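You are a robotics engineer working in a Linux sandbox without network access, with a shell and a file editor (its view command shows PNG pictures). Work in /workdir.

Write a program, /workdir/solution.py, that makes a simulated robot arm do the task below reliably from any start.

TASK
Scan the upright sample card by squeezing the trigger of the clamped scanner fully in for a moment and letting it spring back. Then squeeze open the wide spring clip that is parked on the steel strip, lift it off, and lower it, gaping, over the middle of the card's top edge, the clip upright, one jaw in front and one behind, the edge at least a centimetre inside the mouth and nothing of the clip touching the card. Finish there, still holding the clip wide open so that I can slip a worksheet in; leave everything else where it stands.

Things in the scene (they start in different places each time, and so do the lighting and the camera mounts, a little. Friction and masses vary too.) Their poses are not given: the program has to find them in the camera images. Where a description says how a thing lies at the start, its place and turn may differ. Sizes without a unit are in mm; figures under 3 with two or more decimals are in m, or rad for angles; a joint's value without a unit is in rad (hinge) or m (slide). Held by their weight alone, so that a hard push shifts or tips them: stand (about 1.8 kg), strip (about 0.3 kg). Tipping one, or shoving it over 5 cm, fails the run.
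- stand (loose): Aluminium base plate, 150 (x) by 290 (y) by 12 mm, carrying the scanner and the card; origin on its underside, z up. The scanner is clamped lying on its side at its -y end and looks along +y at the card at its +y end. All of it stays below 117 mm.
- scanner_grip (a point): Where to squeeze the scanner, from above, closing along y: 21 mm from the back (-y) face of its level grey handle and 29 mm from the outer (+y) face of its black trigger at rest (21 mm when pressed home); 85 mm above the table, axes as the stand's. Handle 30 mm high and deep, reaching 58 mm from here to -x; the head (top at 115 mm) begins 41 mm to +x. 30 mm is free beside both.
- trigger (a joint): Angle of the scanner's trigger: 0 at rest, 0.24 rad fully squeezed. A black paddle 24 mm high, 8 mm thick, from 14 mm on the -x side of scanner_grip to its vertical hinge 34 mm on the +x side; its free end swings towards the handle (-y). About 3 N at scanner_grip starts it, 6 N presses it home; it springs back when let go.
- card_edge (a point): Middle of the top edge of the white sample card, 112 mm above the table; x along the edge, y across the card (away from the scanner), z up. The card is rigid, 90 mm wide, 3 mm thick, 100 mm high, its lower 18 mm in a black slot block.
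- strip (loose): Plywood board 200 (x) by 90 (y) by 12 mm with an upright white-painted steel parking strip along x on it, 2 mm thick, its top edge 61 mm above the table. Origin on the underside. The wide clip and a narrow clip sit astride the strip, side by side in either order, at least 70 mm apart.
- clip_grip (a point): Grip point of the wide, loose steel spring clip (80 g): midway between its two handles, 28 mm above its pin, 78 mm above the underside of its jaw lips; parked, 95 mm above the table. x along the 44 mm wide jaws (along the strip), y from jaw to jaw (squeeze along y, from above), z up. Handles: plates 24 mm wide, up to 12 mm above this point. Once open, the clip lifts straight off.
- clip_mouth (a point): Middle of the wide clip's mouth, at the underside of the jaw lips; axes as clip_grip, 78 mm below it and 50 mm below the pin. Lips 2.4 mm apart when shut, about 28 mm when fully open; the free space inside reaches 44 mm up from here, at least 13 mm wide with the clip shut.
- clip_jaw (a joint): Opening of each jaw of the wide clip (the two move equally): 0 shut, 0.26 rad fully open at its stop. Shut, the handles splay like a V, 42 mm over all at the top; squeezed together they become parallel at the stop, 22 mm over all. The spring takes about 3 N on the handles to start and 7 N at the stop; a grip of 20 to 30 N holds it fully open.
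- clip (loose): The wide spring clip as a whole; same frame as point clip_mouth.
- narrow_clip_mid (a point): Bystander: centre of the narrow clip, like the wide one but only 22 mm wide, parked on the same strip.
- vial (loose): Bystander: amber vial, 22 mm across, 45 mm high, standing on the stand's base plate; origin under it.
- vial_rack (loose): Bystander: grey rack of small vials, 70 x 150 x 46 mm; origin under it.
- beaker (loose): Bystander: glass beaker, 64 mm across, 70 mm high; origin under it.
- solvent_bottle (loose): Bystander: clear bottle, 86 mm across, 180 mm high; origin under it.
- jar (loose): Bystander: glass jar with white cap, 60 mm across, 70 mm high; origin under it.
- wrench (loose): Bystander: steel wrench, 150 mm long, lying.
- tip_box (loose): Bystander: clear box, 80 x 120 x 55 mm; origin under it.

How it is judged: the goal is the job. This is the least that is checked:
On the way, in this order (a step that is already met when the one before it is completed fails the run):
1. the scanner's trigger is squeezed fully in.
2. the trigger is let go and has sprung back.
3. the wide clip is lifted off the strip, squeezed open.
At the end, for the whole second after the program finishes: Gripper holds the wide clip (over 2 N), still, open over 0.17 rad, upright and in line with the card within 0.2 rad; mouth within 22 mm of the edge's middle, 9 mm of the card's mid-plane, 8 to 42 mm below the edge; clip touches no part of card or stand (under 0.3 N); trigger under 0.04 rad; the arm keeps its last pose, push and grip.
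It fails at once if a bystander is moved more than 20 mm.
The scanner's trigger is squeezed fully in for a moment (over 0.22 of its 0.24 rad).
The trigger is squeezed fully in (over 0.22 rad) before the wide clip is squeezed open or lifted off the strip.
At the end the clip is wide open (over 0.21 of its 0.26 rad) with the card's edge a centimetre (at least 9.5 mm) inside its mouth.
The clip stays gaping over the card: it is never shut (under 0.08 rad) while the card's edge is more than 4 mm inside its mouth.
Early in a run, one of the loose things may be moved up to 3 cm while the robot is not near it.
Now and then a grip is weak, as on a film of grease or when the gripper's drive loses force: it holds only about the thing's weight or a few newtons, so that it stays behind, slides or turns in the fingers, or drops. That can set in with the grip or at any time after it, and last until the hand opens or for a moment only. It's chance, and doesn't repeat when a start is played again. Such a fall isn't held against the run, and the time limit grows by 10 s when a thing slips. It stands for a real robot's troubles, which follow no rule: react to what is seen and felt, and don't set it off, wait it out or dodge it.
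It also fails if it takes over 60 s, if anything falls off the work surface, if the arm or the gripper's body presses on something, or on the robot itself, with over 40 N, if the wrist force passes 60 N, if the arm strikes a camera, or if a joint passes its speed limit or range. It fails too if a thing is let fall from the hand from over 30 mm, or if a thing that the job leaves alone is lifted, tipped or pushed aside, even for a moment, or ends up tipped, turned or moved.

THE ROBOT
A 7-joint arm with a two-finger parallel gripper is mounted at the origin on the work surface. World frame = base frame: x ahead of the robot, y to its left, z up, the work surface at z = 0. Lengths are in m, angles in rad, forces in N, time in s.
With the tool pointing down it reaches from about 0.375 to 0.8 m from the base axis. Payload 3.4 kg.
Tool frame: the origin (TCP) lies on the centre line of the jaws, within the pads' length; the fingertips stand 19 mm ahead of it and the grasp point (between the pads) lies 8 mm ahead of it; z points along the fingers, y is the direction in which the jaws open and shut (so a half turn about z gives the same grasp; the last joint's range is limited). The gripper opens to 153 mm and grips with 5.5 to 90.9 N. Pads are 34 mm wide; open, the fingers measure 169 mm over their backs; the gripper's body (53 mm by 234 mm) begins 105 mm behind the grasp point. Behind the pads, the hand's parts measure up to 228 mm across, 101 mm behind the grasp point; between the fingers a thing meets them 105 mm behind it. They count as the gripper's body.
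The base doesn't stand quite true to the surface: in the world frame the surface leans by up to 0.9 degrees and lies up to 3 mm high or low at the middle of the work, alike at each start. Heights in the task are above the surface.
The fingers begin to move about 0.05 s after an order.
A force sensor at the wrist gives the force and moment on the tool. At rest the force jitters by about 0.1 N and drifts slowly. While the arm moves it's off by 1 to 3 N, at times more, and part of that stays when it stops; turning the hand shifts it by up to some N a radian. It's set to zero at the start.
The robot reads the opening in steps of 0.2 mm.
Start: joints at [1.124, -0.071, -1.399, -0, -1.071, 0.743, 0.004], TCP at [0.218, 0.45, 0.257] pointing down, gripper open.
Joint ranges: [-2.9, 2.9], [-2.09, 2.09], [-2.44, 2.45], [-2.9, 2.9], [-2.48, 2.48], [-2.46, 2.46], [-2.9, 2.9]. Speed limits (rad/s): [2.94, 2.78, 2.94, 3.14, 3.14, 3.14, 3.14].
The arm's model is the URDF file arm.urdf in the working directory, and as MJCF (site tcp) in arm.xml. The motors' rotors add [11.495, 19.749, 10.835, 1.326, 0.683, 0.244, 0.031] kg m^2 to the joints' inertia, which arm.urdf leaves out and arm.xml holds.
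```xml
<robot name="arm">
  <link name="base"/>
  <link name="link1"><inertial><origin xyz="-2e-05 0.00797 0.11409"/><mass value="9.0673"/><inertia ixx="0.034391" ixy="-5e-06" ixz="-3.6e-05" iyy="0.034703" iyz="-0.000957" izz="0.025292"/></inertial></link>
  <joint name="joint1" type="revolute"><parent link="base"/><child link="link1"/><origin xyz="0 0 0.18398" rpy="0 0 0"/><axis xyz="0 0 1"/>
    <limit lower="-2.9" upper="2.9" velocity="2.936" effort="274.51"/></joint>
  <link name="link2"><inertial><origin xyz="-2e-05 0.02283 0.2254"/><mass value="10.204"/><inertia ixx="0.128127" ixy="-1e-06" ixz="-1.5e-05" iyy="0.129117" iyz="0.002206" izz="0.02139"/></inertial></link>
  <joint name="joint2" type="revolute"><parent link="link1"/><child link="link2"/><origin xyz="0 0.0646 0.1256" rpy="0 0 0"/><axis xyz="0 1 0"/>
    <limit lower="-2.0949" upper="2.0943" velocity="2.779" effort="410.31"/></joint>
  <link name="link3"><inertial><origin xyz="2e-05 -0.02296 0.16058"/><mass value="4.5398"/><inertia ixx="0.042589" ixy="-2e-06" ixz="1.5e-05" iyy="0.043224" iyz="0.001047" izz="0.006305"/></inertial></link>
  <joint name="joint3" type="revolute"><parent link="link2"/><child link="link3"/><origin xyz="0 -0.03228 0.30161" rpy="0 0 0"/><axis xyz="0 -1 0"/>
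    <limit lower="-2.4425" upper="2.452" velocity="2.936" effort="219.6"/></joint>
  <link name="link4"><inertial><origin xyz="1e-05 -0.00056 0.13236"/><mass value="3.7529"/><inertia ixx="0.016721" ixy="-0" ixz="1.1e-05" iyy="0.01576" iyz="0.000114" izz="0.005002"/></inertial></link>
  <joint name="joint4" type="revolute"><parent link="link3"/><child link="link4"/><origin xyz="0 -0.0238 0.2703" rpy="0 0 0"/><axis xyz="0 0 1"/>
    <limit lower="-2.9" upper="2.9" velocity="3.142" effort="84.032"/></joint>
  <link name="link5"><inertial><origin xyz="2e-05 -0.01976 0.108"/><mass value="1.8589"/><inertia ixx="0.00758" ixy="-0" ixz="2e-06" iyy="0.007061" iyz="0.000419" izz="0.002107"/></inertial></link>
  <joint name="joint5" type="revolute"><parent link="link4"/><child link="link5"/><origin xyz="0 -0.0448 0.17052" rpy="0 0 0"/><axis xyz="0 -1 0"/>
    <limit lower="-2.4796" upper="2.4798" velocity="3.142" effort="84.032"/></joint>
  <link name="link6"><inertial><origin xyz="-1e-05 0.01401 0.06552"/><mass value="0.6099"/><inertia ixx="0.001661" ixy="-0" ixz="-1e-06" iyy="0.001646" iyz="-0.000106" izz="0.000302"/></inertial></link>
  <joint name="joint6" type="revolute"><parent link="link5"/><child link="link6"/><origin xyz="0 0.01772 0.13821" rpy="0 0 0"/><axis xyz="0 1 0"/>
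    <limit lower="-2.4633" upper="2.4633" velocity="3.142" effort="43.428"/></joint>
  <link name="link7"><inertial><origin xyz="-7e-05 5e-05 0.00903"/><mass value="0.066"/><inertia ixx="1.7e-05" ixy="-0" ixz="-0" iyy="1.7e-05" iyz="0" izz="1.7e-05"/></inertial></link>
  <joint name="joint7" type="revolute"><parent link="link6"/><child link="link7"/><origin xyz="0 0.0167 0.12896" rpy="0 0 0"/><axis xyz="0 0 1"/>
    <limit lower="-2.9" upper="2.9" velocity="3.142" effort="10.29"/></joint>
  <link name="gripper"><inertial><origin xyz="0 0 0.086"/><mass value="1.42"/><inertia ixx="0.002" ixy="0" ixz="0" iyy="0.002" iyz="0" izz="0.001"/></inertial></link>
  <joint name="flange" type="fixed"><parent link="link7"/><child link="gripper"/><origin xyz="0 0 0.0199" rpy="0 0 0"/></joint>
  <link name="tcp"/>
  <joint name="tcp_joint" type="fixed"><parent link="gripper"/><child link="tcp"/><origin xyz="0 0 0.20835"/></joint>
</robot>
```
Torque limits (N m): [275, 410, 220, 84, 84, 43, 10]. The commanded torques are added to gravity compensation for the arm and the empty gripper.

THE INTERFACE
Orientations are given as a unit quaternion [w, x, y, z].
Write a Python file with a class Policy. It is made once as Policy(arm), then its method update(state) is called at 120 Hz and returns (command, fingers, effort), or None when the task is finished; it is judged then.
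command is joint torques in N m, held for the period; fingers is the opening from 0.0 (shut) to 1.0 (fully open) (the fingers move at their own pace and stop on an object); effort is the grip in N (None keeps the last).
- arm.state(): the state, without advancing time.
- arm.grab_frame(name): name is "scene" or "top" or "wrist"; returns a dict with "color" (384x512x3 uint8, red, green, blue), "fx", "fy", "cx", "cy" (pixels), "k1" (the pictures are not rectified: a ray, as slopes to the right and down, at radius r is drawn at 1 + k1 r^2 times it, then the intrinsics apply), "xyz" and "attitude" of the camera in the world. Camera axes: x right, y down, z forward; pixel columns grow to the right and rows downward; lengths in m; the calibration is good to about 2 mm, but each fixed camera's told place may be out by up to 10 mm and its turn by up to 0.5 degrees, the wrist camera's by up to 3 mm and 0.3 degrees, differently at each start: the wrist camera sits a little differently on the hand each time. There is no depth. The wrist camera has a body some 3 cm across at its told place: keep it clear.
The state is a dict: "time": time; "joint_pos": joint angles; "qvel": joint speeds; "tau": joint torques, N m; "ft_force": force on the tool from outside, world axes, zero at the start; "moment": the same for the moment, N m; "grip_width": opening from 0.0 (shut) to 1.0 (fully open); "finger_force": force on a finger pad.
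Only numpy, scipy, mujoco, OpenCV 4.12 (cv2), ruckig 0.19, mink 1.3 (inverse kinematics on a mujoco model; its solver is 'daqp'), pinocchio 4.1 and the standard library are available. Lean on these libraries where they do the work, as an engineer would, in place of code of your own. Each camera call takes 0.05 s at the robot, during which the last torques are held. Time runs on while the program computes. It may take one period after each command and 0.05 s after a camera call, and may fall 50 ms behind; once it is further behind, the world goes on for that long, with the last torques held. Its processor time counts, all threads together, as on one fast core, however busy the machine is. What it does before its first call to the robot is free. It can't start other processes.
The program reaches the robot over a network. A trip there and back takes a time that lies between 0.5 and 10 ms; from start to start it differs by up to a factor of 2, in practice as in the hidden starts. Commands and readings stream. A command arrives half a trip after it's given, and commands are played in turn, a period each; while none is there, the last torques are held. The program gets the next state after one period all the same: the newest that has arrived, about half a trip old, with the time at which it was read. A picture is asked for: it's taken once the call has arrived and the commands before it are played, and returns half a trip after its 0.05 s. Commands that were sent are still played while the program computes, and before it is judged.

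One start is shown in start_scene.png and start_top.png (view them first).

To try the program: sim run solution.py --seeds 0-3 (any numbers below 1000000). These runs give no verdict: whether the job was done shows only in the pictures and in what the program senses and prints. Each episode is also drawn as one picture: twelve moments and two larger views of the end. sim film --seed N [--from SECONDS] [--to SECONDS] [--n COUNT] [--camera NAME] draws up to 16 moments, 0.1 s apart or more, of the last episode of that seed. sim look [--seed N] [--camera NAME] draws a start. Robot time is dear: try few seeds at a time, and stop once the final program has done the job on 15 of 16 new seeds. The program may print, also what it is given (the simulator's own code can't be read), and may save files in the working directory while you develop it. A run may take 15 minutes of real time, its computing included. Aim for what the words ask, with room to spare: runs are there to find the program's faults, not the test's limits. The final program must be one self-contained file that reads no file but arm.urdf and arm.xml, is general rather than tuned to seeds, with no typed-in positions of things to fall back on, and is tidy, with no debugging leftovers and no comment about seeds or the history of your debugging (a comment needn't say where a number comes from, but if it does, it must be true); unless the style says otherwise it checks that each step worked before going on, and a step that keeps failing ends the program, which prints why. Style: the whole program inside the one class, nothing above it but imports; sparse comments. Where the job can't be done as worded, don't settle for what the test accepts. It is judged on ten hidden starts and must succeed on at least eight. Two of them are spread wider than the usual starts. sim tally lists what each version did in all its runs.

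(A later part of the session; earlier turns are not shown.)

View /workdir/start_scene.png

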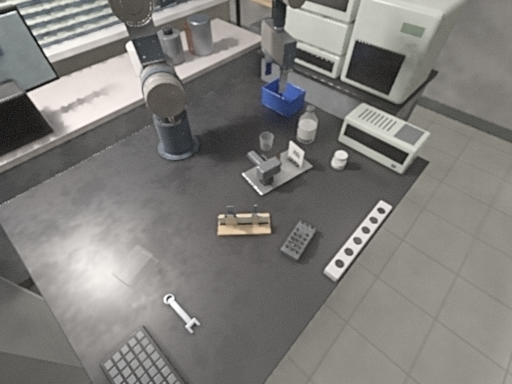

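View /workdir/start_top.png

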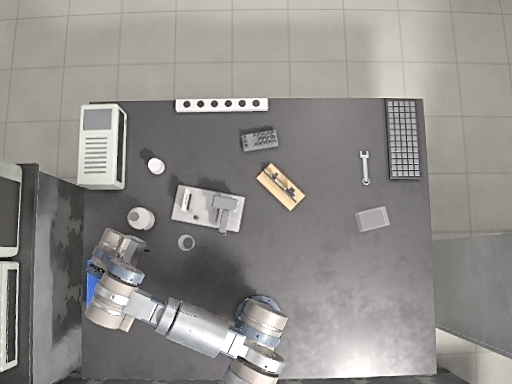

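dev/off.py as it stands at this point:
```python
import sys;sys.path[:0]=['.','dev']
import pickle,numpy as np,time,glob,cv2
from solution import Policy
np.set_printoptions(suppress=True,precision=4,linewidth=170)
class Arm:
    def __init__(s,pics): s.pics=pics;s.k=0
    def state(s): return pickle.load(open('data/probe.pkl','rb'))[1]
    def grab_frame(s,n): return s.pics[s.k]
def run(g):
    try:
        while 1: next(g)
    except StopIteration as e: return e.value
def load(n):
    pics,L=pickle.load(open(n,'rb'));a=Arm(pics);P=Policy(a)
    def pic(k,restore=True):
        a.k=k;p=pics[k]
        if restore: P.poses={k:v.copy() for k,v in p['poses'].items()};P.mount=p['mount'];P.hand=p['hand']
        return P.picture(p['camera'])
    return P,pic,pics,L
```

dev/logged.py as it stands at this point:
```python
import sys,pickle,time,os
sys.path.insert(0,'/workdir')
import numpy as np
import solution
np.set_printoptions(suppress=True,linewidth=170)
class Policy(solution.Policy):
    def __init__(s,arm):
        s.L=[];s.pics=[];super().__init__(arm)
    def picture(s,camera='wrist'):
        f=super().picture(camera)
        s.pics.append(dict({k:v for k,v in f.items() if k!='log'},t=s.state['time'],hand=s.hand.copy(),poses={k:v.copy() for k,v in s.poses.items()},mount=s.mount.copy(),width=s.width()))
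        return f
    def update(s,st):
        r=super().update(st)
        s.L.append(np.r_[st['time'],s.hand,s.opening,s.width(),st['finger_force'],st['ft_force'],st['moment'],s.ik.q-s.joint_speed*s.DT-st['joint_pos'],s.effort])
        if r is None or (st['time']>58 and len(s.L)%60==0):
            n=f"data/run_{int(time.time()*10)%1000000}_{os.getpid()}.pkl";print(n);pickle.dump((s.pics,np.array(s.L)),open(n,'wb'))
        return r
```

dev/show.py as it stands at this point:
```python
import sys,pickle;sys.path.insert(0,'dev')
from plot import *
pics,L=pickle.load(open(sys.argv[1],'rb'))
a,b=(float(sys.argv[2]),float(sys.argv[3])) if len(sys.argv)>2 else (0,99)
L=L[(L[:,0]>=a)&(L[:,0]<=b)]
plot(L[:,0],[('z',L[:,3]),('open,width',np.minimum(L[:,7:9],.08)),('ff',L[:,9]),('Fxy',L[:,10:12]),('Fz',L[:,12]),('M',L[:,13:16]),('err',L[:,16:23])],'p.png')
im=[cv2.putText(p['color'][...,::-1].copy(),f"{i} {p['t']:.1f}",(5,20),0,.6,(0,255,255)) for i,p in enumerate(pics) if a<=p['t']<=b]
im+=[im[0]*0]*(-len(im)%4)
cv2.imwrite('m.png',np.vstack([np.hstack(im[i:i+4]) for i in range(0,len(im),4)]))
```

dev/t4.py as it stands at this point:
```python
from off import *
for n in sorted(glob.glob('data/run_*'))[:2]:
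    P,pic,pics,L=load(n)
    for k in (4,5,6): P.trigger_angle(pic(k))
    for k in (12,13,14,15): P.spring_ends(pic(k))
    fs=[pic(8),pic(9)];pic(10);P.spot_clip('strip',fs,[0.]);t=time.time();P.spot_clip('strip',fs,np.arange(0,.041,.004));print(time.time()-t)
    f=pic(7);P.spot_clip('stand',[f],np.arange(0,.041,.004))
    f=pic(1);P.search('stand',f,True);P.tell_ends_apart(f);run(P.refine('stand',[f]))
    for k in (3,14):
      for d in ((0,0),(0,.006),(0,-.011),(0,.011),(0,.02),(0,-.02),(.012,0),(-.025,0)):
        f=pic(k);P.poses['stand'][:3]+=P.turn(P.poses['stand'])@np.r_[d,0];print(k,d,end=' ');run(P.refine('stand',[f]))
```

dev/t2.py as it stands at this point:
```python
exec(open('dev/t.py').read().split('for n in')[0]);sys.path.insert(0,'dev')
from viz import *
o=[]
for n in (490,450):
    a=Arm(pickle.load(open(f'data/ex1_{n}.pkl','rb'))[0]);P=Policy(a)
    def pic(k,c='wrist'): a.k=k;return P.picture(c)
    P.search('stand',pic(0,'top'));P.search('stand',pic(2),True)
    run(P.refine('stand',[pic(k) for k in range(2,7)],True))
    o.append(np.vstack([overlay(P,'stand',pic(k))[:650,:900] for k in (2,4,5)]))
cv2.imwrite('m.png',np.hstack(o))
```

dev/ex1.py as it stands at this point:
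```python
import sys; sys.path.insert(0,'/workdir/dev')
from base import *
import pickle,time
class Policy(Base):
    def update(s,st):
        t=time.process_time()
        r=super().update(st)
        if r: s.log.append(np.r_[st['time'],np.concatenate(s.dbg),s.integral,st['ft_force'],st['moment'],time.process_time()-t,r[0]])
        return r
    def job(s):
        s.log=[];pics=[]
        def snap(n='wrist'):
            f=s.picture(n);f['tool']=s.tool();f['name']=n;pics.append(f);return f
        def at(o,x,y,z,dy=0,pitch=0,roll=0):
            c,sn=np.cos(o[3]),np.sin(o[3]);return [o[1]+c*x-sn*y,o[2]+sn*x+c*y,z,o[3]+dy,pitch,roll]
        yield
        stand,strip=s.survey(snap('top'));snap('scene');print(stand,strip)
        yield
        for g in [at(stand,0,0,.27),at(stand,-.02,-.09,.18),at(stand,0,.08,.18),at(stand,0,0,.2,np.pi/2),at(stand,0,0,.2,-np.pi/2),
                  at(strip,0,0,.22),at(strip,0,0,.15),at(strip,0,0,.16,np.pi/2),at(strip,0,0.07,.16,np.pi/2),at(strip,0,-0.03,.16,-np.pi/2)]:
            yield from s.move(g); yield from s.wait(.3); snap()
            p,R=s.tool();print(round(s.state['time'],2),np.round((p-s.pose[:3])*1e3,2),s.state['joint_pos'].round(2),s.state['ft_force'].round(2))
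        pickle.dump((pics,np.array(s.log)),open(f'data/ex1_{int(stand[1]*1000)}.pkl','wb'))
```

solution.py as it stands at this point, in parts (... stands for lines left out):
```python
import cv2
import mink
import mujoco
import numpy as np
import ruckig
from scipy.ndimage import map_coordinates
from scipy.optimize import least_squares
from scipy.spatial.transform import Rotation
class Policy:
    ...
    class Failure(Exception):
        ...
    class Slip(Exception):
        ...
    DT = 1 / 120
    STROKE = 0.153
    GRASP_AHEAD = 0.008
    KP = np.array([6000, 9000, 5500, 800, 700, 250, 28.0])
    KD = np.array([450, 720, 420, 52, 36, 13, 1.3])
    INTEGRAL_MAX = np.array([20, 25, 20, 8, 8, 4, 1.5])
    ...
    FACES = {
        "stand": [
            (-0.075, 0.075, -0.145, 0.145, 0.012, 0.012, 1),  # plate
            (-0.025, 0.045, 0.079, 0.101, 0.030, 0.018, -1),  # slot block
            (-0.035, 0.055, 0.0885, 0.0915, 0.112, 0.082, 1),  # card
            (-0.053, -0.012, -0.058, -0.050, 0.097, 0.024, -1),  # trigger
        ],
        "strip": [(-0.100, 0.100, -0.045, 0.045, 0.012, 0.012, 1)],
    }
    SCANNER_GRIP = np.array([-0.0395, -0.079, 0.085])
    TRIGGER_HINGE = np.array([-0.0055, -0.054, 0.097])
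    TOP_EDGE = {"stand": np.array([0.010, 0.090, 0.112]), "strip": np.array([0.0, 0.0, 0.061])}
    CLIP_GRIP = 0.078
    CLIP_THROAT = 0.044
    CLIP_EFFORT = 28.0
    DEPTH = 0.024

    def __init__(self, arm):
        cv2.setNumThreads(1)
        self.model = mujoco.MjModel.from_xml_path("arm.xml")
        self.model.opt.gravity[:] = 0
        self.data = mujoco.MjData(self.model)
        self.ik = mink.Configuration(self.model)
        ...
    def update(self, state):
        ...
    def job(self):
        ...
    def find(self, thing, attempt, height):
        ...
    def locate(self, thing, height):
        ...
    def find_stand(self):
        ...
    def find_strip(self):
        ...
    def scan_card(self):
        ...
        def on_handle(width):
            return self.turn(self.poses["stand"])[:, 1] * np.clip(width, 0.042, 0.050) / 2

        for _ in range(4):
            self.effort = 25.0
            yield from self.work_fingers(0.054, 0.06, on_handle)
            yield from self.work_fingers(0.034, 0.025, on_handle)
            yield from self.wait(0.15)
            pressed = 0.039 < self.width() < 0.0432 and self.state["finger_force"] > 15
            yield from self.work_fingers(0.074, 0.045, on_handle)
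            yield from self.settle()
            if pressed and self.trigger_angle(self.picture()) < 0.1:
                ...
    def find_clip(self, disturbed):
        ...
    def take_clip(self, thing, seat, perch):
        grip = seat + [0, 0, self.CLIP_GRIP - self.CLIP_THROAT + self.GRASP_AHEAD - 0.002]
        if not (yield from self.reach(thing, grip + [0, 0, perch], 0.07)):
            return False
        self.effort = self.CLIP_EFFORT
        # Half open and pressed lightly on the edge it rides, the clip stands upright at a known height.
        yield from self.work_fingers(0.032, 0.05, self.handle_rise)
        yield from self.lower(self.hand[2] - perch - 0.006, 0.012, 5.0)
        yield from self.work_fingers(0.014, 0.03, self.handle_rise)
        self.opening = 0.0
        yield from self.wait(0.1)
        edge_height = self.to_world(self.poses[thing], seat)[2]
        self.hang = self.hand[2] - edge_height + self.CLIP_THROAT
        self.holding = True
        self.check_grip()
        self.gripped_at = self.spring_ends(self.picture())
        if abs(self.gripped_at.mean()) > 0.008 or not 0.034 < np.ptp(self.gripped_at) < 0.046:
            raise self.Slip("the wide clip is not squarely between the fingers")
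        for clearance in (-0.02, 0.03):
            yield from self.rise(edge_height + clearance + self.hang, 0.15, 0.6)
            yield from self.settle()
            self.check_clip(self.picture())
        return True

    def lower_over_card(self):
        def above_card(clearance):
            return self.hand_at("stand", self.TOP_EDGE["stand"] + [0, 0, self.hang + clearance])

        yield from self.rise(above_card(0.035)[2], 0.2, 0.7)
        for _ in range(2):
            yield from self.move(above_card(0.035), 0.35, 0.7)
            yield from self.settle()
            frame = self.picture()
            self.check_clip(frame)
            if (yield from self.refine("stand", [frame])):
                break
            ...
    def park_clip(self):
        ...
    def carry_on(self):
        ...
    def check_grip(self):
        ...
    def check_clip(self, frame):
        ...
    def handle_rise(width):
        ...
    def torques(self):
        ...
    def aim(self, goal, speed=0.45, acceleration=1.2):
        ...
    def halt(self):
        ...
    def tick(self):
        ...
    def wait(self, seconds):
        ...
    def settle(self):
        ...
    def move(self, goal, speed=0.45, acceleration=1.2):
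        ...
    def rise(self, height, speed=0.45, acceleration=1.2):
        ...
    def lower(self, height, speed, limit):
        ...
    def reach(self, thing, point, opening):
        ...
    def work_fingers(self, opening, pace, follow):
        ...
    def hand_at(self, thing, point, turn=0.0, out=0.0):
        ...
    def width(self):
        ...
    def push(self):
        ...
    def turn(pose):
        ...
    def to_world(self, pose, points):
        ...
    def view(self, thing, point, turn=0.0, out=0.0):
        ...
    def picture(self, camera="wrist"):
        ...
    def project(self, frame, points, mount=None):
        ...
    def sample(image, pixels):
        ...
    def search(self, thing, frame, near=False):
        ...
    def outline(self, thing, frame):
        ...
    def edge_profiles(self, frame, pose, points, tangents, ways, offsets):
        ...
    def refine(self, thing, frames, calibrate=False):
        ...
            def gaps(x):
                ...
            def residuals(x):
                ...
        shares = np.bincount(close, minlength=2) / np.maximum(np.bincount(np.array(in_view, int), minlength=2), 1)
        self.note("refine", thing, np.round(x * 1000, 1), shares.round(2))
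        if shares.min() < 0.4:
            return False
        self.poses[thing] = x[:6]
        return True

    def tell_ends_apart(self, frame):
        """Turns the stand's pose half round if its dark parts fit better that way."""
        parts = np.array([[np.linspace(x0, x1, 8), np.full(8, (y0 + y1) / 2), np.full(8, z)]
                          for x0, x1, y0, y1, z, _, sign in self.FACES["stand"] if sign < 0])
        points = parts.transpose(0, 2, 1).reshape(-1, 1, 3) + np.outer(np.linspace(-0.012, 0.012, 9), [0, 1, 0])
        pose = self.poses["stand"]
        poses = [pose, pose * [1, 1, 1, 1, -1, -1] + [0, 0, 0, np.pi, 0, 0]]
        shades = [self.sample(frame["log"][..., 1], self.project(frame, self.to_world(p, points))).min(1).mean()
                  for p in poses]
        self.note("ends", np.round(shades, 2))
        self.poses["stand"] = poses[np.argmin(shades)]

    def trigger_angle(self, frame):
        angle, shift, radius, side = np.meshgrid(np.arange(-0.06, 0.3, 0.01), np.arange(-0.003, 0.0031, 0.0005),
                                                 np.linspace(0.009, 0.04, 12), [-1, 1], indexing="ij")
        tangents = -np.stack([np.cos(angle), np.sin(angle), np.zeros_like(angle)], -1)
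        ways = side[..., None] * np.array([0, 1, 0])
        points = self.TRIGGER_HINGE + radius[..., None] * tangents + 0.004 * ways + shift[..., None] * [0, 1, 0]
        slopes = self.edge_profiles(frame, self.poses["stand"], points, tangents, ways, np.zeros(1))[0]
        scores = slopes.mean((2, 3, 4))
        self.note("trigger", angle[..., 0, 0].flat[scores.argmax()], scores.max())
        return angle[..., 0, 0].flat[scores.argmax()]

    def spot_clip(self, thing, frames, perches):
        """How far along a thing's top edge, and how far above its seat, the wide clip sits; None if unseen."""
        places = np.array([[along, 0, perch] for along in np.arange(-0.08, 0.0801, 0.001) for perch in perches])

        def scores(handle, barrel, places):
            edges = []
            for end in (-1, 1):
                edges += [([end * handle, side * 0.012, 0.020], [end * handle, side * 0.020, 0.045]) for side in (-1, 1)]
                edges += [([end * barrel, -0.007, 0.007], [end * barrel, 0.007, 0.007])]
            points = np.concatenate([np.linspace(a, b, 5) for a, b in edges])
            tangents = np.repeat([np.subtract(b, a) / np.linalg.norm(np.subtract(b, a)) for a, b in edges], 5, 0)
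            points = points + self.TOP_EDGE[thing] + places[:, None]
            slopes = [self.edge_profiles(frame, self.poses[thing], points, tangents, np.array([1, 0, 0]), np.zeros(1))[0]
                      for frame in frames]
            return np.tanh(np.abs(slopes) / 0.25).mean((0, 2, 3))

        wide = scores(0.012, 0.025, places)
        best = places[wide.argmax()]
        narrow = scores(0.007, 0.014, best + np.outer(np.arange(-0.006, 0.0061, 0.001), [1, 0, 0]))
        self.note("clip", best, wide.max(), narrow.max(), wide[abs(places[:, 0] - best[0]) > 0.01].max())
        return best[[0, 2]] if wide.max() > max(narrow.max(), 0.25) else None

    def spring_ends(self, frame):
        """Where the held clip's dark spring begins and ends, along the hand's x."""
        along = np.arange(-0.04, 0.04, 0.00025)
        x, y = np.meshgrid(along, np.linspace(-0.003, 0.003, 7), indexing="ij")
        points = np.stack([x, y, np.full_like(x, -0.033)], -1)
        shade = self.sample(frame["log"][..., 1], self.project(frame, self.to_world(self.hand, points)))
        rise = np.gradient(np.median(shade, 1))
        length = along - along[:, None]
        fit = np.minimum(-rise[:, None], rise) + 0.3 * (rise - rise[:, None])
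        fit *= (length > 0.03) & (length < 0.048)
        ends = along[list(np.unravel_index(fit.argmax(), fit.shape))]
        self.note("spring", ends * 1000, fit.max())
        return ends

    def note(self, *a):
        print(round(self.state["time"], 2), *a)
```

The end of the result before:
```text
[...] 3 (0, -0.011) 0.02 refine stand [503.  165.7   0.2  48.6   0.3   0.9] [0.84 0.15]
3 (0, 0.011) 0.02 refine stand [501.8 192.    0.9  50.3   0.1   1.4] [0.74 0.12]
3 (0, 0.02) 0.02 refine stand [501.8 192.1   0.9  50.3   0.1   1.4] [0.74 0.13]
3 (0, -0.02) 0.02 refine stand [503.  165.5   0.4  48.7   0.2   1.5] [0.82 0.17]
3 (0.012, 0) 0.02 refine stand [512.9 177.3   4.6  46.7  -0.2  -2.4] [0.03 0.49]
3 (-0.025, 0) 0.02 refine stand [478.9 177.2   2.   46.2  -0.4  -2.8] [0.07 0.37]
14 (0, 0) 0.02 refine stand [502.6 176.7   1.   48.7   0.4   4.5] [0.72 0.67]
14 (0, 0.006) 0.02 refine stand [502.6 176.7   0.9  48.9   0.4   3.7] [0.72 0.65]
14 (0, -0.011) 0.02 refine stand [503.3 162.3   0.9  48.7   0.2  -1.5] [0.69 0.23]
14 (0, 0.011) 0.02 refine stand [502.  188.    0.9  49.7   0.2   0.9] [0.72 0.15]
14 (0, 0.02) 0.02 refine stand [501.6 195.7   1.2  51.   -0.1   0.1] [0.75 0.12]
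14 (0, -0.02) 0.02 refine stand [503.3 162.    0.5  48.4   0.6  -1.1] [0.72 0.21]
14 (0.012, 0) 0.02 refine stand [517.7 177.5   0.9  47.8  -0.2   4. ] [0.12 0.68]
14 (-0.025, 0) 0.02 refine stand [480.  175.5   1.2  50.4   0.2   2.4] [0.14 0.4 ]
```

```bash
cd /workdir; cat > dev/ed.py <<'E'
s=open('/workdir/solution.py').read()
def between(a,b,new):
    global s
    i=s.index(a);j=s.index(b,i) if b else len(s)
    s=s[:i]+new+s[j:]
def rep(a,b):
    global s
    assert s.count(a)==1,a
    s=s.replace(a,b)
def save(): open('/workdir/solution.py','w').write(s)
E
python - <<'E'
exec(open('dev/ed.py').read())
between("    def spot_clip","    def note",'''    def spot_clip(self, thing, frames, perches):
        """How far along a thing's top edge, and how far above its seat, the wide clip sits; None if unseen."""
        places = np.array([[along, 0, perch] for along in np.arange(-0.08, 0.0801, 0.001) for perch in perches])
        # One end's edges: the two handles' sides and the step from the dark spring to its light cap.
        lines = np.array([[[0.012, 0.012, 0.020], [0.012, 0.020, 0.045]],
                          [[0.012, -0.012, 0.020], [0.012, -0.020, 0.045]],
                          [[0.021, -0.004, 0.011], [0.021, 0.004, 0.011]]])
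        tangents = lines[:, 1:] - lines[:, :1]
        tangents /= np.linalg.norm(tangents, axis=-1, keepdims=True)
        ends = []
        for end in (-1, 1):
            points = np.linspace(lines[:, 0], lines[:, 1], 5, axis=1) * [end, 1, 1]
            points = points + (self.TOP_EDGE[thing] + places)[:, None, None]
            slopes = np.array([self.edge_profiles(frame, self.poses[thing], points, tangents, np.array([end, 0, 0]),
                                                  np.array([-0.7, 0, 0.7]))[0] for frame in frames])
            handles = np.tanh(np.abs(slopes[:, :, :2]).max(-1) / 0.25).mean((0, 2, 3))
            spring = np.tanh(slopes[:, :, 2].max(-1) / 0.25).mean((0, 2))
            ends += [handles, spring]
        # A narrow clip can match one end only, so the worst edge counts as much as all of them.
        score = (np.mean(ends, 0) + np.min(ends, 0)) / 2
        best = places[score.argmax()]
        self.note("clip", best, np.array(ends)[:, score.argmax()].round(2), score.max().round(2), score[abs(places[:, 0] - best[0]) > 0.006].max().round(2))
        return best[[0, 2]] if score.max() > 0.3 else None

    def spring_track(self, frame):
        """The wrist picture's pixels along the top of a held clip's spring."""
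        x, y = np.meshgrid(self.ALONG_SPRING, np.linspace(-0.003, 0.003, 7), indexing="ij")
        return self.project(frame, self.to_world(self.hand, np.stack([x, y, np.full_like(x, -0.033)], -1)))

    def spring_ends(self, frame):
        """Where the held clip's dark spring begins and ends, along the hand's x."""
        rise = np.gradient(np.median(self.sample(frame["log"][..., 1], self.track), 1))
        length = self.ALONG_SPRING - self.ALONG_SPRING[:, None]
        fit = np.minimum(-rise[:, None], rise) + 0.3 * (rise - rise[:, None])
        fit *= (length > 0.03) & (length < 0.05)
        ends = self.ALONG_SPRING[list(np.unravel_index(fit.argmax(), fit.shape))]
        self.note("spring", ends * 1000, fit.max().round(2))
        return ends

''')
rep('''    DEPTH = 0.024
''','''    ALONG_SPRING = np.arange(-0.04, 0.04, 0.00025)
    DEPTH = 0.024
''')
rep('''        self.gripped_at = self.spring_ends(self.picture())
''','''        frame = self.picture()
        self.track = self.spring_track(frame)
        self.gripped_at = self.spring_ends(frame)
''')
rep("0.034 < np.ptp(self.gripped_at) < 0.046","0.037 < np.ptp(self.gripped_at) < 0.047")
rep("self.picture()) < 0.1:","self.picture()) < 0.12:")
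save()
E
cat > dev/t4.py <<'E'
from off import *
H=np.arange(0,.041,.004)
for n in sorted(glob.glob('data/run_*'))[:2]:
    P,pic,pics,L=load(n)
    P.track=P.spring_track(pic(12))
    for k in (12,13,14,15): P.spring_ends(pic(k))
    fs=[pic(8),pic(9)];pic(10);P.spot_clip('strip',fs,[0.]);t=time.time();P.spot_clip('strip',fs,H);print(time.time()-t)
    f=pic(7);P.spot_clip('stand',[f],H)
for n in (490,450):
    a=Arm(pickle.load(open(f'data/ex1_{n}.pkl','rb'))[0]);P=Policy(a)
    def pic(k,c='wrist'): a.k=k;return P.picture(c)
    P.search('strip',pic(0,'top'));P.search('strip',pic(7),True);run(P.refine('strip',[pic(7),pic(8)]));P.spot_clip('strip',[pic(7),pic(8)],[0.]);P.spot_clip('strip',[pic(7),pic(8)],H)
E
python dev/t4.py
```

```text
0.02 spring [-22.5   19.25] 0.21
0.02 spring [-22.75  19.5 ] 0.25
0.02 spring [-23.   18.5] 0.22
0.02 spring [-23.    19.25] 0.22
0.02 clip [0.053 0.    0.   ] [0.65 0.82 0.4  0.34] 0.45 0.21
0.02 clip [0.053 0.    0.   ] [0.65 0.82 0.4  0.34] 0.45 0.26
0.18625521659851074
0.02 clip [-0.068  0.     0.032] [0.17 0.2  0.16 1.  ] 0.27 0.26
0.02 spring [-22.75  19.25] 0.2
0.02 spring [-23.   19.5] 0.22
0.02 spring [-22.75  19.5 ] 0.2
0.02 spring [-22.75  19.5 ] 0.21
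0.02 clip [-0.056  0.     0.   ] [0.6  0.93 0.71 0.69] 0.66 0.25
0.02 clip [-0.056  0.     0.   ] [0.6  0.93 0.71 0.69] 0.66 0.29
0.17065858840942383
0.02 clip [-0.033  0.     0.016] [0.53 0.59 0.06 0.09] 0.19 0.19
0.02 search strip [0.961 0.49  0.28  0.663]
0.02 search strip [0.965 0.482 0.272 0.663]
0.02 refine strip [483.1 274.1   4.1 656.1   1.5   0.3] [0.98 1.  ]
0.02 clip [-0.038  0.     0.   ] [0.38 0.94 0.52 0.86] 0.53 0.19
0.02 clip [-0.036  0.     0.004] [0.44 0.95 0.55 0.55] 0.53 0.42
0.02 search strip [ 0.877  0.615 -0.21   0.035]
0.02 search strip [ 0.853  0.622 -0.233  0.07 ]
0.02 refine strip [ 623.2 -234.9   -1.5   75.     0.6    0.5] [0.85 1.  ]
0.02 clip [0.056 0.    0.   ] [0.45 0.88 0.56 0.75] 0.55 0.24
0.02 clip [0.056 0.    0.   ] [0.45 0.88 0.56 0.75] 0.55 0.24
```

```bash
cd /workdir; sed -i 's/if score.max() > 0.3 else/if score.max() > 0.32 else/' solution.py; mkdir -p data/old; mv data/run_* data/old; sim run dev/logged.py --seeds 4-7
```

```text
seed 4: ran (26.81 s)
  peaks (forces smoothed over 0.04 s; joint_speed as a share of its limit): {'wrist_N': 7.87, 'joint_speed': 0.44}
  printed:
    0.0 search stand [ 0.975  0.485 -0.075 -0.244]
    1.91 search stand [ 0.792  0.498 -0.077 -0.244]
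    1.91 ends [4.58 4.78]
    1.99 refine stand [ 495.3  -78.2   -3.7 -249.1    0.5    1.6] [0.82 0.62]
    3.94 refine stand [ 495.7  -77.3   -3.9 -249.     2.7   -0.6   -1.4    0.4   -0.2    1.2    1.     0.3] [0.87 0.76]
    5.89 refine stand [ 495.5  -77.3   -3.7 -250.1    0.3    2. ] [0.8  0.56]
    10.72 trigger 1.3877787807814457e-17 0.3255604
    11.62 search strip [ 0.932  0.465  0.215 -0.175]
    13.12 search strip [ 0.975  0.472  0.216 -0.209]
    13.19 refine strip [ 472.1  215.2    1.8 -204.     0.4    0.1] [0.96 1.  ]
    13.95 search strip [ 0.972  0.473  0.216 -0.204]
    14.89 refine strip [ 472.2  215.2    2.5 -203.7    1.1    0.1] [0.95 1.  ]
    14.89 clip [0.056 0.    0.   ] [0.59 0.67 0.51 0.61] 0.55 0.24
    19.24 spring [-22.25  19.25] 0.16
    20.06 spring [-22.25  19.25] 0.18
    21.05 spring [-22.25  19.25] 0.19
    23.24 spring [-22.25  19.25] 0.18
    23.32 refine stand [ 495.2  -78.6   -4.8 -246.    -0.2    2.8] [0.69 0.65]
    24.09 spring [-22.25  19.25] 0.17
    25.36 spring [-22.25  19.25] 0.14
    Done: the clip is held open over the card.
    data/run_163033_8369.pkl
seed 5: ran (26.73 s)
  peaks (forces smoothed over 0.04 s; joint_speed as a share of its limit): {'wrist_N': 6.4, 'joint_speed': 0.44}
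  printed:
    0.0 search stand [ 0.956  0.605  0.15  -0.105]
    1.67 search stand [ 0.712  0.612  0.148 -0.14 ]
    1.67 ends [4.2  4.61]
    1.75 refine stand [ 609.6  145.1   -3.7 -128.6    0.4   -0.1] [0.81 0.81]
    3.68 refine stand [ 608.1  147.6   -4.1 -128.6    2.3   -0.6   -1.9    1.6   -0.    -0.4   -0.6   -0.1] [0.86 0.85]
    5.64 refine stand [ 608.4  147.1   -3.4 -127.6    0.7    1.8] [0.82 0.64]
    10.46 trigger -0.01999999999999999 0.45835695
    11.35 search strip [ 0.958  0.655 -0.25  -0.384]
    12.8 search strip [ 0.973  0.656 -0.249 -0.384]
    12.88 refine strip [ 657.2 -250.9   -1.1 -370.4   -0.1   -0. ] [0.96 1.  ]
    13.32 search strip [ 0.941  0.658 -0.25  -0.37 ]
    14.24 refine strip [ 657.1 -250.9   -1.5 -370.6    0.1   -0. ] [1. 1.]
    14.24 clip [-0.035  0.     0.   ] [0.63 0.96 0.77 0.74] 0.7 0.29
    18.36 spring [-22.75  19.5 ] 0.26
    19.18 spring [-22.5  19.5] 0.24
    20.18 spring [-22.   19.5] 0.24
    23.17 spring [-22.5  19.5] 0.24
    23.25 refine stand [ 607.3  145.5   -4.5 -131.7   -0.8    3.1] [0.72 0.68]
    24.02 spring [-22.5  19.5] 0.25
    25.28 spring [-22.5  19.5] 0.26
    Done: the clip is held open over the card.
    data/run_163010_8370.pkl
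seed 6: ran (27.37 s)
  peaks (forces smoothed over 0.04 s; joint_speed as a share of its limit): {'wrist_N': 7.0, 'joint_speed': 0.45}
  printed:
    0.0 search stand [ 0.953  0.63  -0.205 -0.105]
    2.21 search stand [ 0.731  0.634 -0.201 -0.07 ]
    2.21 ends [4.46 4.92]
    2.29 refine stand [ 633.4 -198.4   -2.5  -74.5    0.3    3.9] [0.82 0.74]
    4.22 refine stand [ 635.1 -196.6   -2.3  -74.3   -0.9    4.5   -2.    -0.9   -0.1    1.2   -0.1    0.1] [0.83 0.72]
    6.17 refine stand [ 634.9 -196.6   -2.8  -74.5   -0.1    7.2] [0.76 0.63]
    11.0 trigger -0.01999999999999999 0.4050901
    11.9 search strip [ 0.95   0.645  0.165 -0.384]
    13.57 search strip [ 0.906  0.649  0.175 -0.384]
    13.64 refine strip [ 649.3  172.8    2.5 -398.8    1.1    0.1] [0.88 1.  ]
    14.38 search strip [ 0.901  0.647  0.171 -0.434]
    15.32 refine strip [ 649.2  172.8    2.3 -398.5    1.2    0.1] [0.9 1. ]
    15.32 clip [0.06 0.   0.  ] [0.52 0.79 0.58 0.94] 0.62 0.24
    19.62 spring [-22.    20.25] 0.21
    20.44 spring [-22.    20.25] 0.22
    21.43 spring [-21.75  20.25] 0.22
    23.81 spring [-21.75  20.25] 0.23
    23.88 refine stand [ 635.1 -198.1   -3.1  -70.     0.1    4.2] [0.75 0.71]
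    24.65 spring [-22.    20.25] 0.23
    25.92 spring [-21.75  20.25] 0.24
    Done: the clip is held open over the card.
    data/run_163073_8371.pkl
seed 7: ran (27.73 s)
  peaks (forces smoothed over 0.04 s; joint_speed as a share of its limit): {'wrist_N': 7.5, 'joint_speed': 0.44}
  printed:
    0.0 search stand [ 0.965  0.55   0.285 -0.175]
    1.73 search stand [ 0.782  0.548  0.289 -0.175]
    1.73 ends [4.35 4.66]
    1.81 refine stand [ 548.   287.2    0.5 -162.4    1.1    1.8] [0.81 0.8 ]
    3.77 refine stand [ 549.5  287.6    0.4 -162.5    2.1   -0.2   -1.1   -0.6   -0.3    1.6    0.8    0.3] [0.86 0.82]
    5.72 refine stand [ 549.5  287.7    0.2 -160.3    0.5    2.1] [0.84 0.59]
    10.55 trigger -0.01999999999999999 0.38409734
    11.44 search strip [ 0.935  0.595 -0.27   0.105]
    13.24 search strip [ 0.811  0.587 -0.269  0.105]
    13.32 refine strip [ 590.2 -269.9    0.2   89.1    0.6    0.1] [0.81 1.  ]
    13.78 search strip [ 0.843  0.588 -0.269  0.089]
    14.73 refine strip [ 590.  -269.7    0.2   89.1    1.5    0.3] [0.9 1. ]
    14.73 clip [-0.048  0.     0.   ] [0.64 0.91 0.75 0.79] 0.71 0.17
    18.85 spring [-22.25  19.75] 0.23
    19.67 spring [-22.25  19.75] 0.23
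    20.67 spring [-22.25  19.75] 0.22
    24.17 spring [-22.25  19.75] 0.2
    24.25 refine stand [ 550.1  286.3    0.6 -161.4    0.4    1. ] [0.72 0.66]
    25.01 spring [-22.25  20.  ] 0.2
    26.27 spring [-22.25  19.75] 0.19
    Done: the clip is held open over the card.
    data/run_163050_8372.pkl
seed 4 drawn, picture: /workdir/pics/film_9_4.png
seed 5 drawn, picture: /workdir/pics/film_9_5.png
seed 6 drawn, picture: /workdir/pics/film_9_6.png
seed 7 drawn, picture: /workdir/pics/film_9_7.png
4 run
```

```bash
cd /workdir; python dev/show.py data/run_163033* 5 30; sim film --seed 4 --from 24 --to 26.8 --n 4 --camera scene;  sim film --seed 4 --camera x
```

View /workdir/p.png

View /workdir/m.png

```text
picture: /workdir/pics/part_0_4.png
refused: cameras: scene, top, wrist
```

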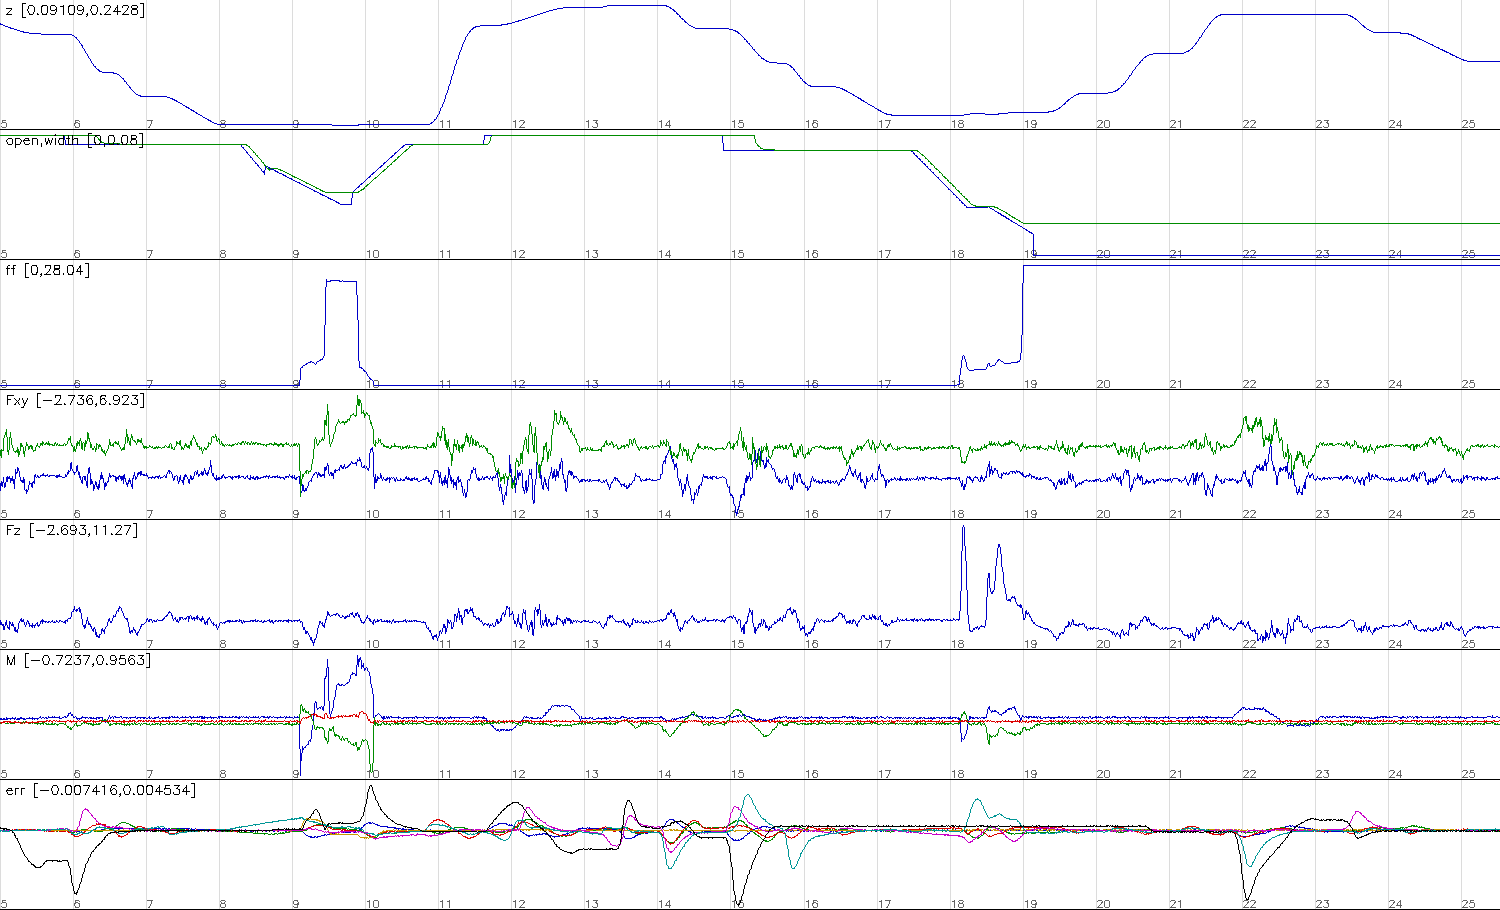

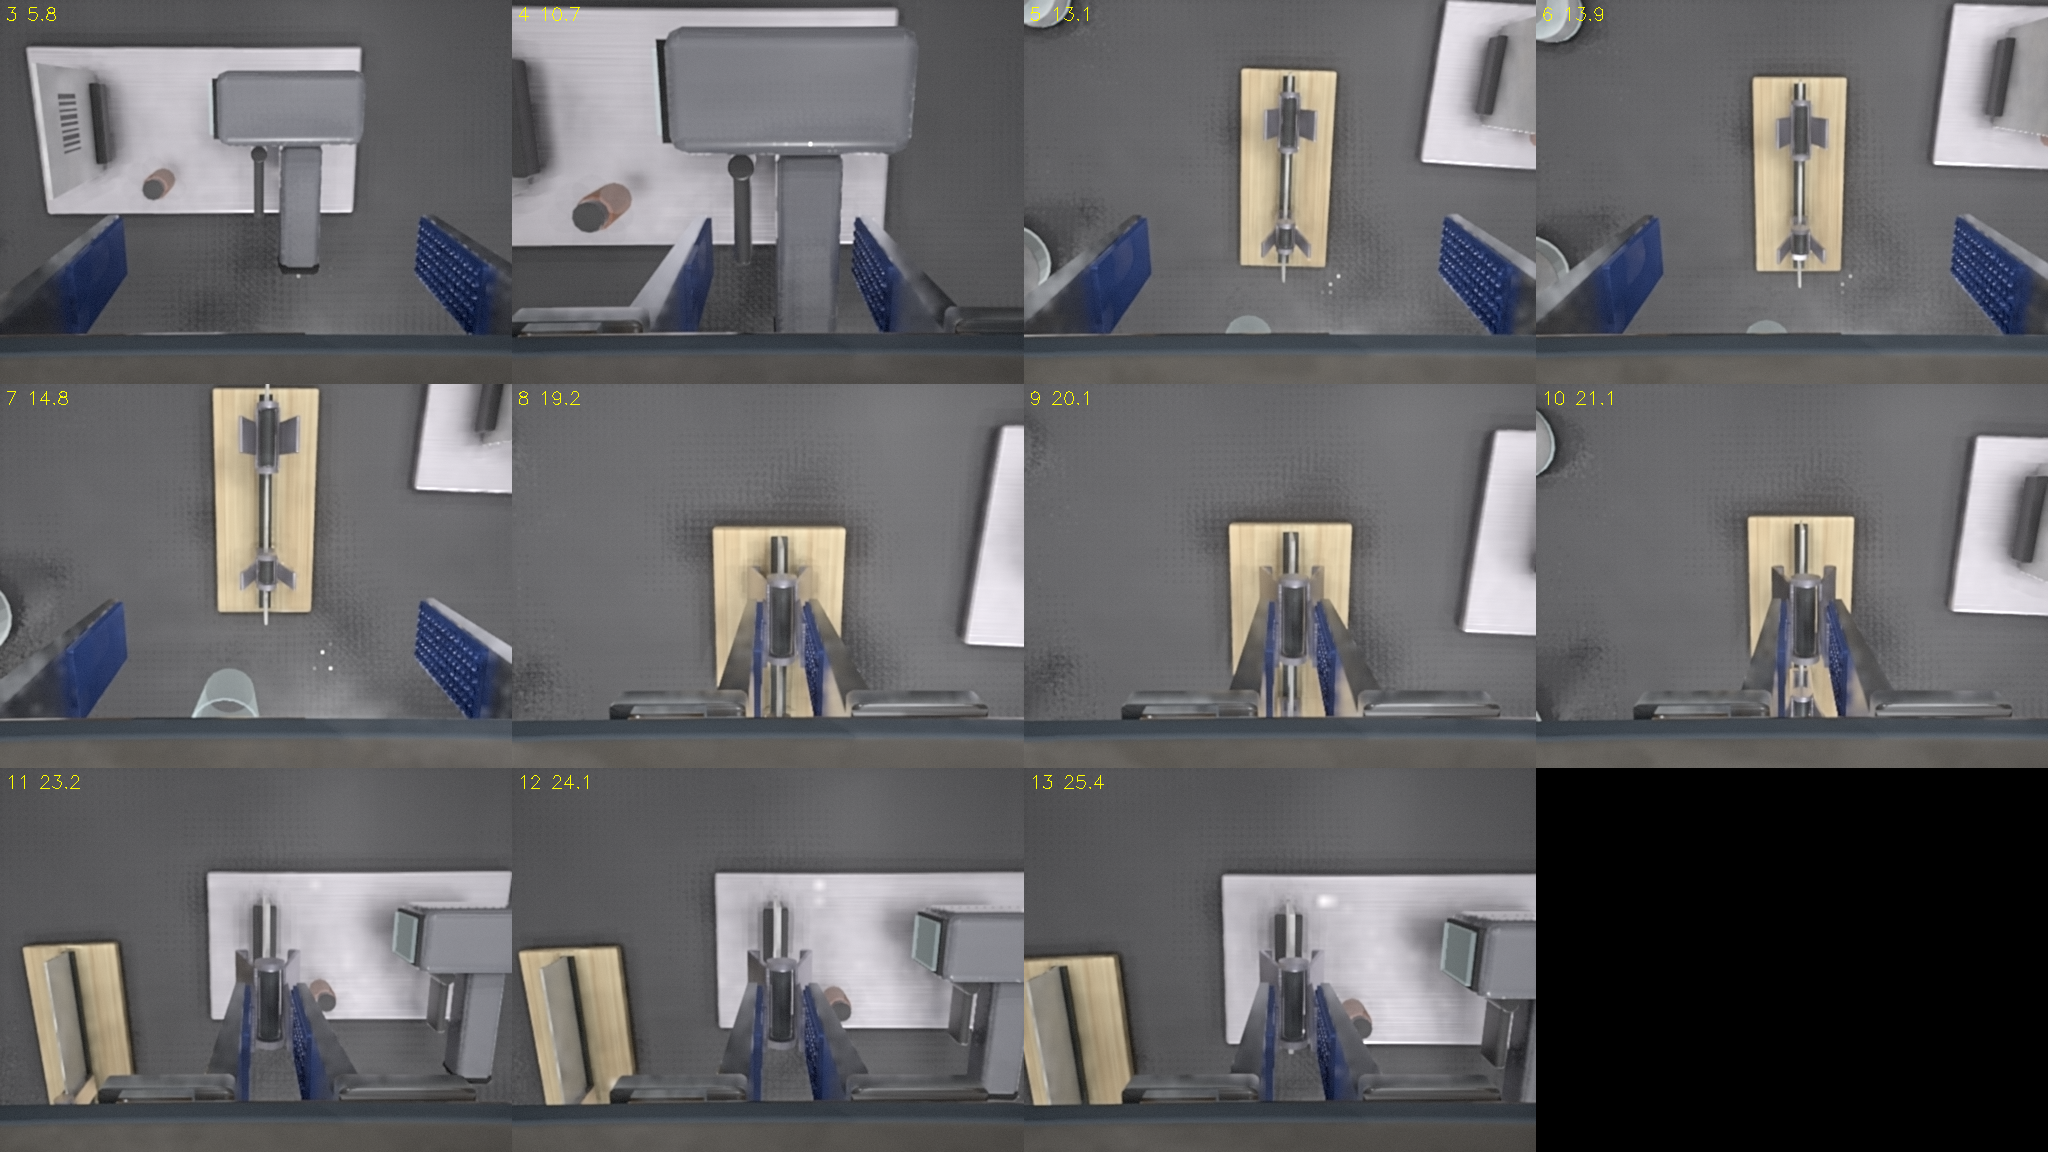

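```bash
cd /workdir; python - <<'E'
exec(open('dev/ed.py').read())
between("    def tell_ends_apart","    def trigger_angle",'''    def tell_ends_apart(self, frame):
        """Turns the stand's pose half round if its dark parts fit better that way."""
        parts = np.array([[np.linspace(x0, x1, 8), np.full(8, (y0 + y1) / 2), np.full(8, z)]
                          for x0, x1, y0, y1, z, _, sign in self.FACES["stand"] if sign < 0])
        points = parts.transpose(0, 2, 1)[:, :, None] + np.outer(np.linspace(-0.02, 0.02, 21), [0, 1, 0])
        pose = self.poses["stand"]
        poses = [pose, pose * [1, 1, 1, 1, -1, -1] + [0, 0, 0, np.pi, 0, 0]]
        depths = []
        for pose in poses:
            shade = self.sample(frame["log"][..., 1], self.project(frame, self.to_world(pose, points)))
            left = np.maximum.accumulate(shade, -1)
            right = np.maximum.accumulate(shade[..., ::-1], -1)[..., ::-1]
            depths.append(np.median(np.minimum(left, right) - shade, 1).max(1).prod())
        self.note("ends", np.round(depths, 2))
        self.poses["stand"] = poses[np.argmax(depths)]

''')
save()
E
cat > dev/t5.py <<'E'
from off import *
Policy.note=lambda s,*a: print(*a,end=' ')
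for n in sorted(glob.glob('data/run_*')+glob.glob('data/old/run*')):
    P,pic,pics,L=load(n)
    f=pic(1);P.search('stand',f,True);P.tell_ends_apart(f);print()
for n in (490,450):
    a=Arm(pickle.load(open(f'data/ex1_{n}.pkl','rb'))[0]);P=Policy(a)
    def pic(k,c='wrist'): a.k=k;return P.picture(c)
    P.search('stand',pic(0,'top'));P.search('stand',pic(2),True);P.tell_ends_apart(pic(2));print()
E
python dev/t5.py
cat > dev/fault.py <<'E'
import sys;sys.path.insert(0,'/workdir/dev')
import logged,numpy as np
class Faulty(logged.Policy):
    MODE=None;st=0
    def update(s,state):
        r=super().update(state)
        if r is None: return r
        tau,op,ef=r
        if s.MODE=='weak':   # weak at the trigger once, then weak while carrying until the hand opens
            if 'strip' not in s.poses and not hasattr(s,'tw'):
                ef=5.5
                if s.width()<.052: s.seen=1
                if hasattr(s,'seen') and s.width()>.07: s.tw=1
            if s.st==0 and s.holding and np.linalg.norm(s.hand[:2]-s.poses['strip'][:2])>.15: s.st=1;print('FAULT',state['time'])
            if s.st==1:
                op=max(op,.038/.153);ef=5.5
                if s.opening>.05: s.st=2
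        if s.MODE in('behind','card'):
            near=np.linalg.norm(s.hand[:2]-s.poses['strip'][:2])<.1 if 'strip' in s.poses else False
            if s.st==0 and s.holding and (s.hand[2]>.125 if s.MODE=='behind' else (not near and s.hand[2]<.185)): s.st=1;s.t1=state['time'];print('FAULT',s.t1)
            if s.st==1:
                if state['time']<s.t1+.5: op=.06/.153
                elif s.hand[2]<(.15 if s.MODE=='behind' else .22) and s.opening==0: op=.06/.153
                else: s.st=2
        return tau,op,ef
E
for m in weak behind card; do printf "import sys;sys.path.insert(0,'/workdir/dev')\nimport fault\nclass Policy(fault.Faulty):\n    MODE='$m'\n" > dev/f_$m.py; done
mv data/run_* data/old; sim run dev/f_weak.py --seeds 8 | grep -v 'search\|refine'; sim run dev/f_card.py --seeds 9| grep -v 'search'
```

```text
search stand [ 0.735  0.431 -0.137 -0.244] ends [0.33 0.03] 
search stand [0.788 0.5   0.177 0.07 ] ends [0.38 0.05] 
search stand [ 0.712  0.612  0.148 -0.14 ] ends [0.65 0.08] 
search stand [ 0.792  0.498 -0.077 -0.244] ends [0.3  0.12] 
search stand [ 0.782  0.548  0.289 -0.175] ends [0.49 0.14] 
search stand [ 0.731  0.634 -0.201 -0.07 ] ends [0.73 0.  ] 
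search stand [ 0.952  0.485 -0.155 -0.314] search stand [ 0.745  0.48  -0.154 -0.279] ends [0.74 0.03] 
search stand [0.954 0.45  0.28  0.244] search stand [0.721 0.457 0.263 0.279] ends [0.24 0.  ] 
seed 8: ran (45.05 s, 0.06 s of it while the program computed)
  peaks (forces smoothed over 0.04 s; joint_speed as a share of its limit): {'wrist_N': 6.96, 'joint_speed': 0.46}
  printed:
    2.1 ends [0.5  0.09]
    Squeezing again: the trigger did not go fully in and spring back
    13.33 trigger 0.010000000000000009 0.35402632
    17.36 clip [-0.048  0.     0.   ] [0.61 0.9  0.57 0.85] 0.65 0.19
    21.5 spring [-23.  19.] 0.24
    22.32 spring [-23.25  19.  ] 0.23
    23.31 spring [-23.  19.] 0.22
    FAULT 24.975
    Gripping again: the fingers are not holding the clip wide open
    33.29 clip [-0.048  0.     0.   ] [0.57 0.92 0.59 0.92] 0.66 0.47
    37.49 spring [-22.5  19.5] 0.22
    38.31 spring [-22.5  19.5] 0.25
    39.31 spring [-22.5  19.5] 0.24
    41.48 spring [-22.5   19.25] 0.24
    42.33 spring [-22.5   19.25] 0.23
    43.6 spring [-22.5   19.25] 0.24
    Done: the clip is held open over the card.
    data/run_164609_13595.pkl
seed 8 drawn, picture: /workdir/pics/film_10_8.png
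1 run
seed 9: ran (46.53 s, 0.11 s of it while the program computed)
  peaks (forces smoothed over 0.04 s; joint_speed as a share of its limit): {'wrist_N': 6.76, 'joint_speed': 0.44}
  printed:
    1.47 ends [0.22 0.01]
    1.55 refine stand [517.  254.1  -0.4 169.8  -0.1   1.3] [0.81 0.81]
    3.5 refine stand [516.2 256.8  -0.4 169.5   1.5   2.6  -2.5   0.1   0.   -0.7  -0.6   0. ] [0.84 0.85]
    5.45 refine stand [516.1 256.   -0.2 166.8   0.9   0. ] [0.82 0.59]
    10.28 trigger 1.3877787807814457e-17 0.291754
    12.88 refine strip [ 611.6 -244.1   -0.6   84.7    0.4    0.1] [1. 1.]
    14.33 refine strip [ 611.6 -244.1   -0.6   84.4    1.3    0.2] [0.95 1.  ]
    14.33 clip [0.056 0.    0.   ] [0.55 0.74 0.61 0.79] 0.61 0.2
    18.65 spring [-22.25  19.25] 0.17
    19.48 spring [-22.25  19.75] 0.18
    20.47 spring [-22.25  19.5 ] 0.17
    23.79 spring [-23.    19.75] 0.13
    23.88 refine stand [516.1 254.6  -1.1 167.6  -0.9   3.5] [0.69 0.72]
    24.64 spring [-23.    19.75] 0.13
    FAULT 25.3917
    Gripping again: the fingers are not holding the clip wide open
    30.77 refine strip [ 611.6 -244.1   -1.4   84.1    0.5    0.1] [0.95 1.  ]
    30.77 clip [-0.061  0.     0.004] [0.22 0.08 0.22 0.86] 0.21 0.2
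    34.51 refine stand [516.4 254.9  -1.1 168.3   0.5   4. ] [0.84 0.7 ]
    34.51 clip [-0.001  0.     0.024] [0.57 0.88 0.72 0.72] 0.65 0.38
    40.4 spring [-23.5   19.25] 0.16
    41.23 spring [-23.5   19.25] 0.15
    42.22 spring [-23.5   19.25] 0.15
    42.98 spring [-23.5   19.25] 0.15
    43.05 refine stand [516.  254.7  -1.3 168.2  -0.3   4. ] [0.67 0.67]
    43.81 spring [-23.5   19.25] 0.16
    45.08 spring [-23.5   19.25] 0.15
    Done: the clip is held open over the card.
    data/run_165909_15056.pkl
seed 9 drawn, picture: /workdir/pics/film_11_9.png
1 run
```

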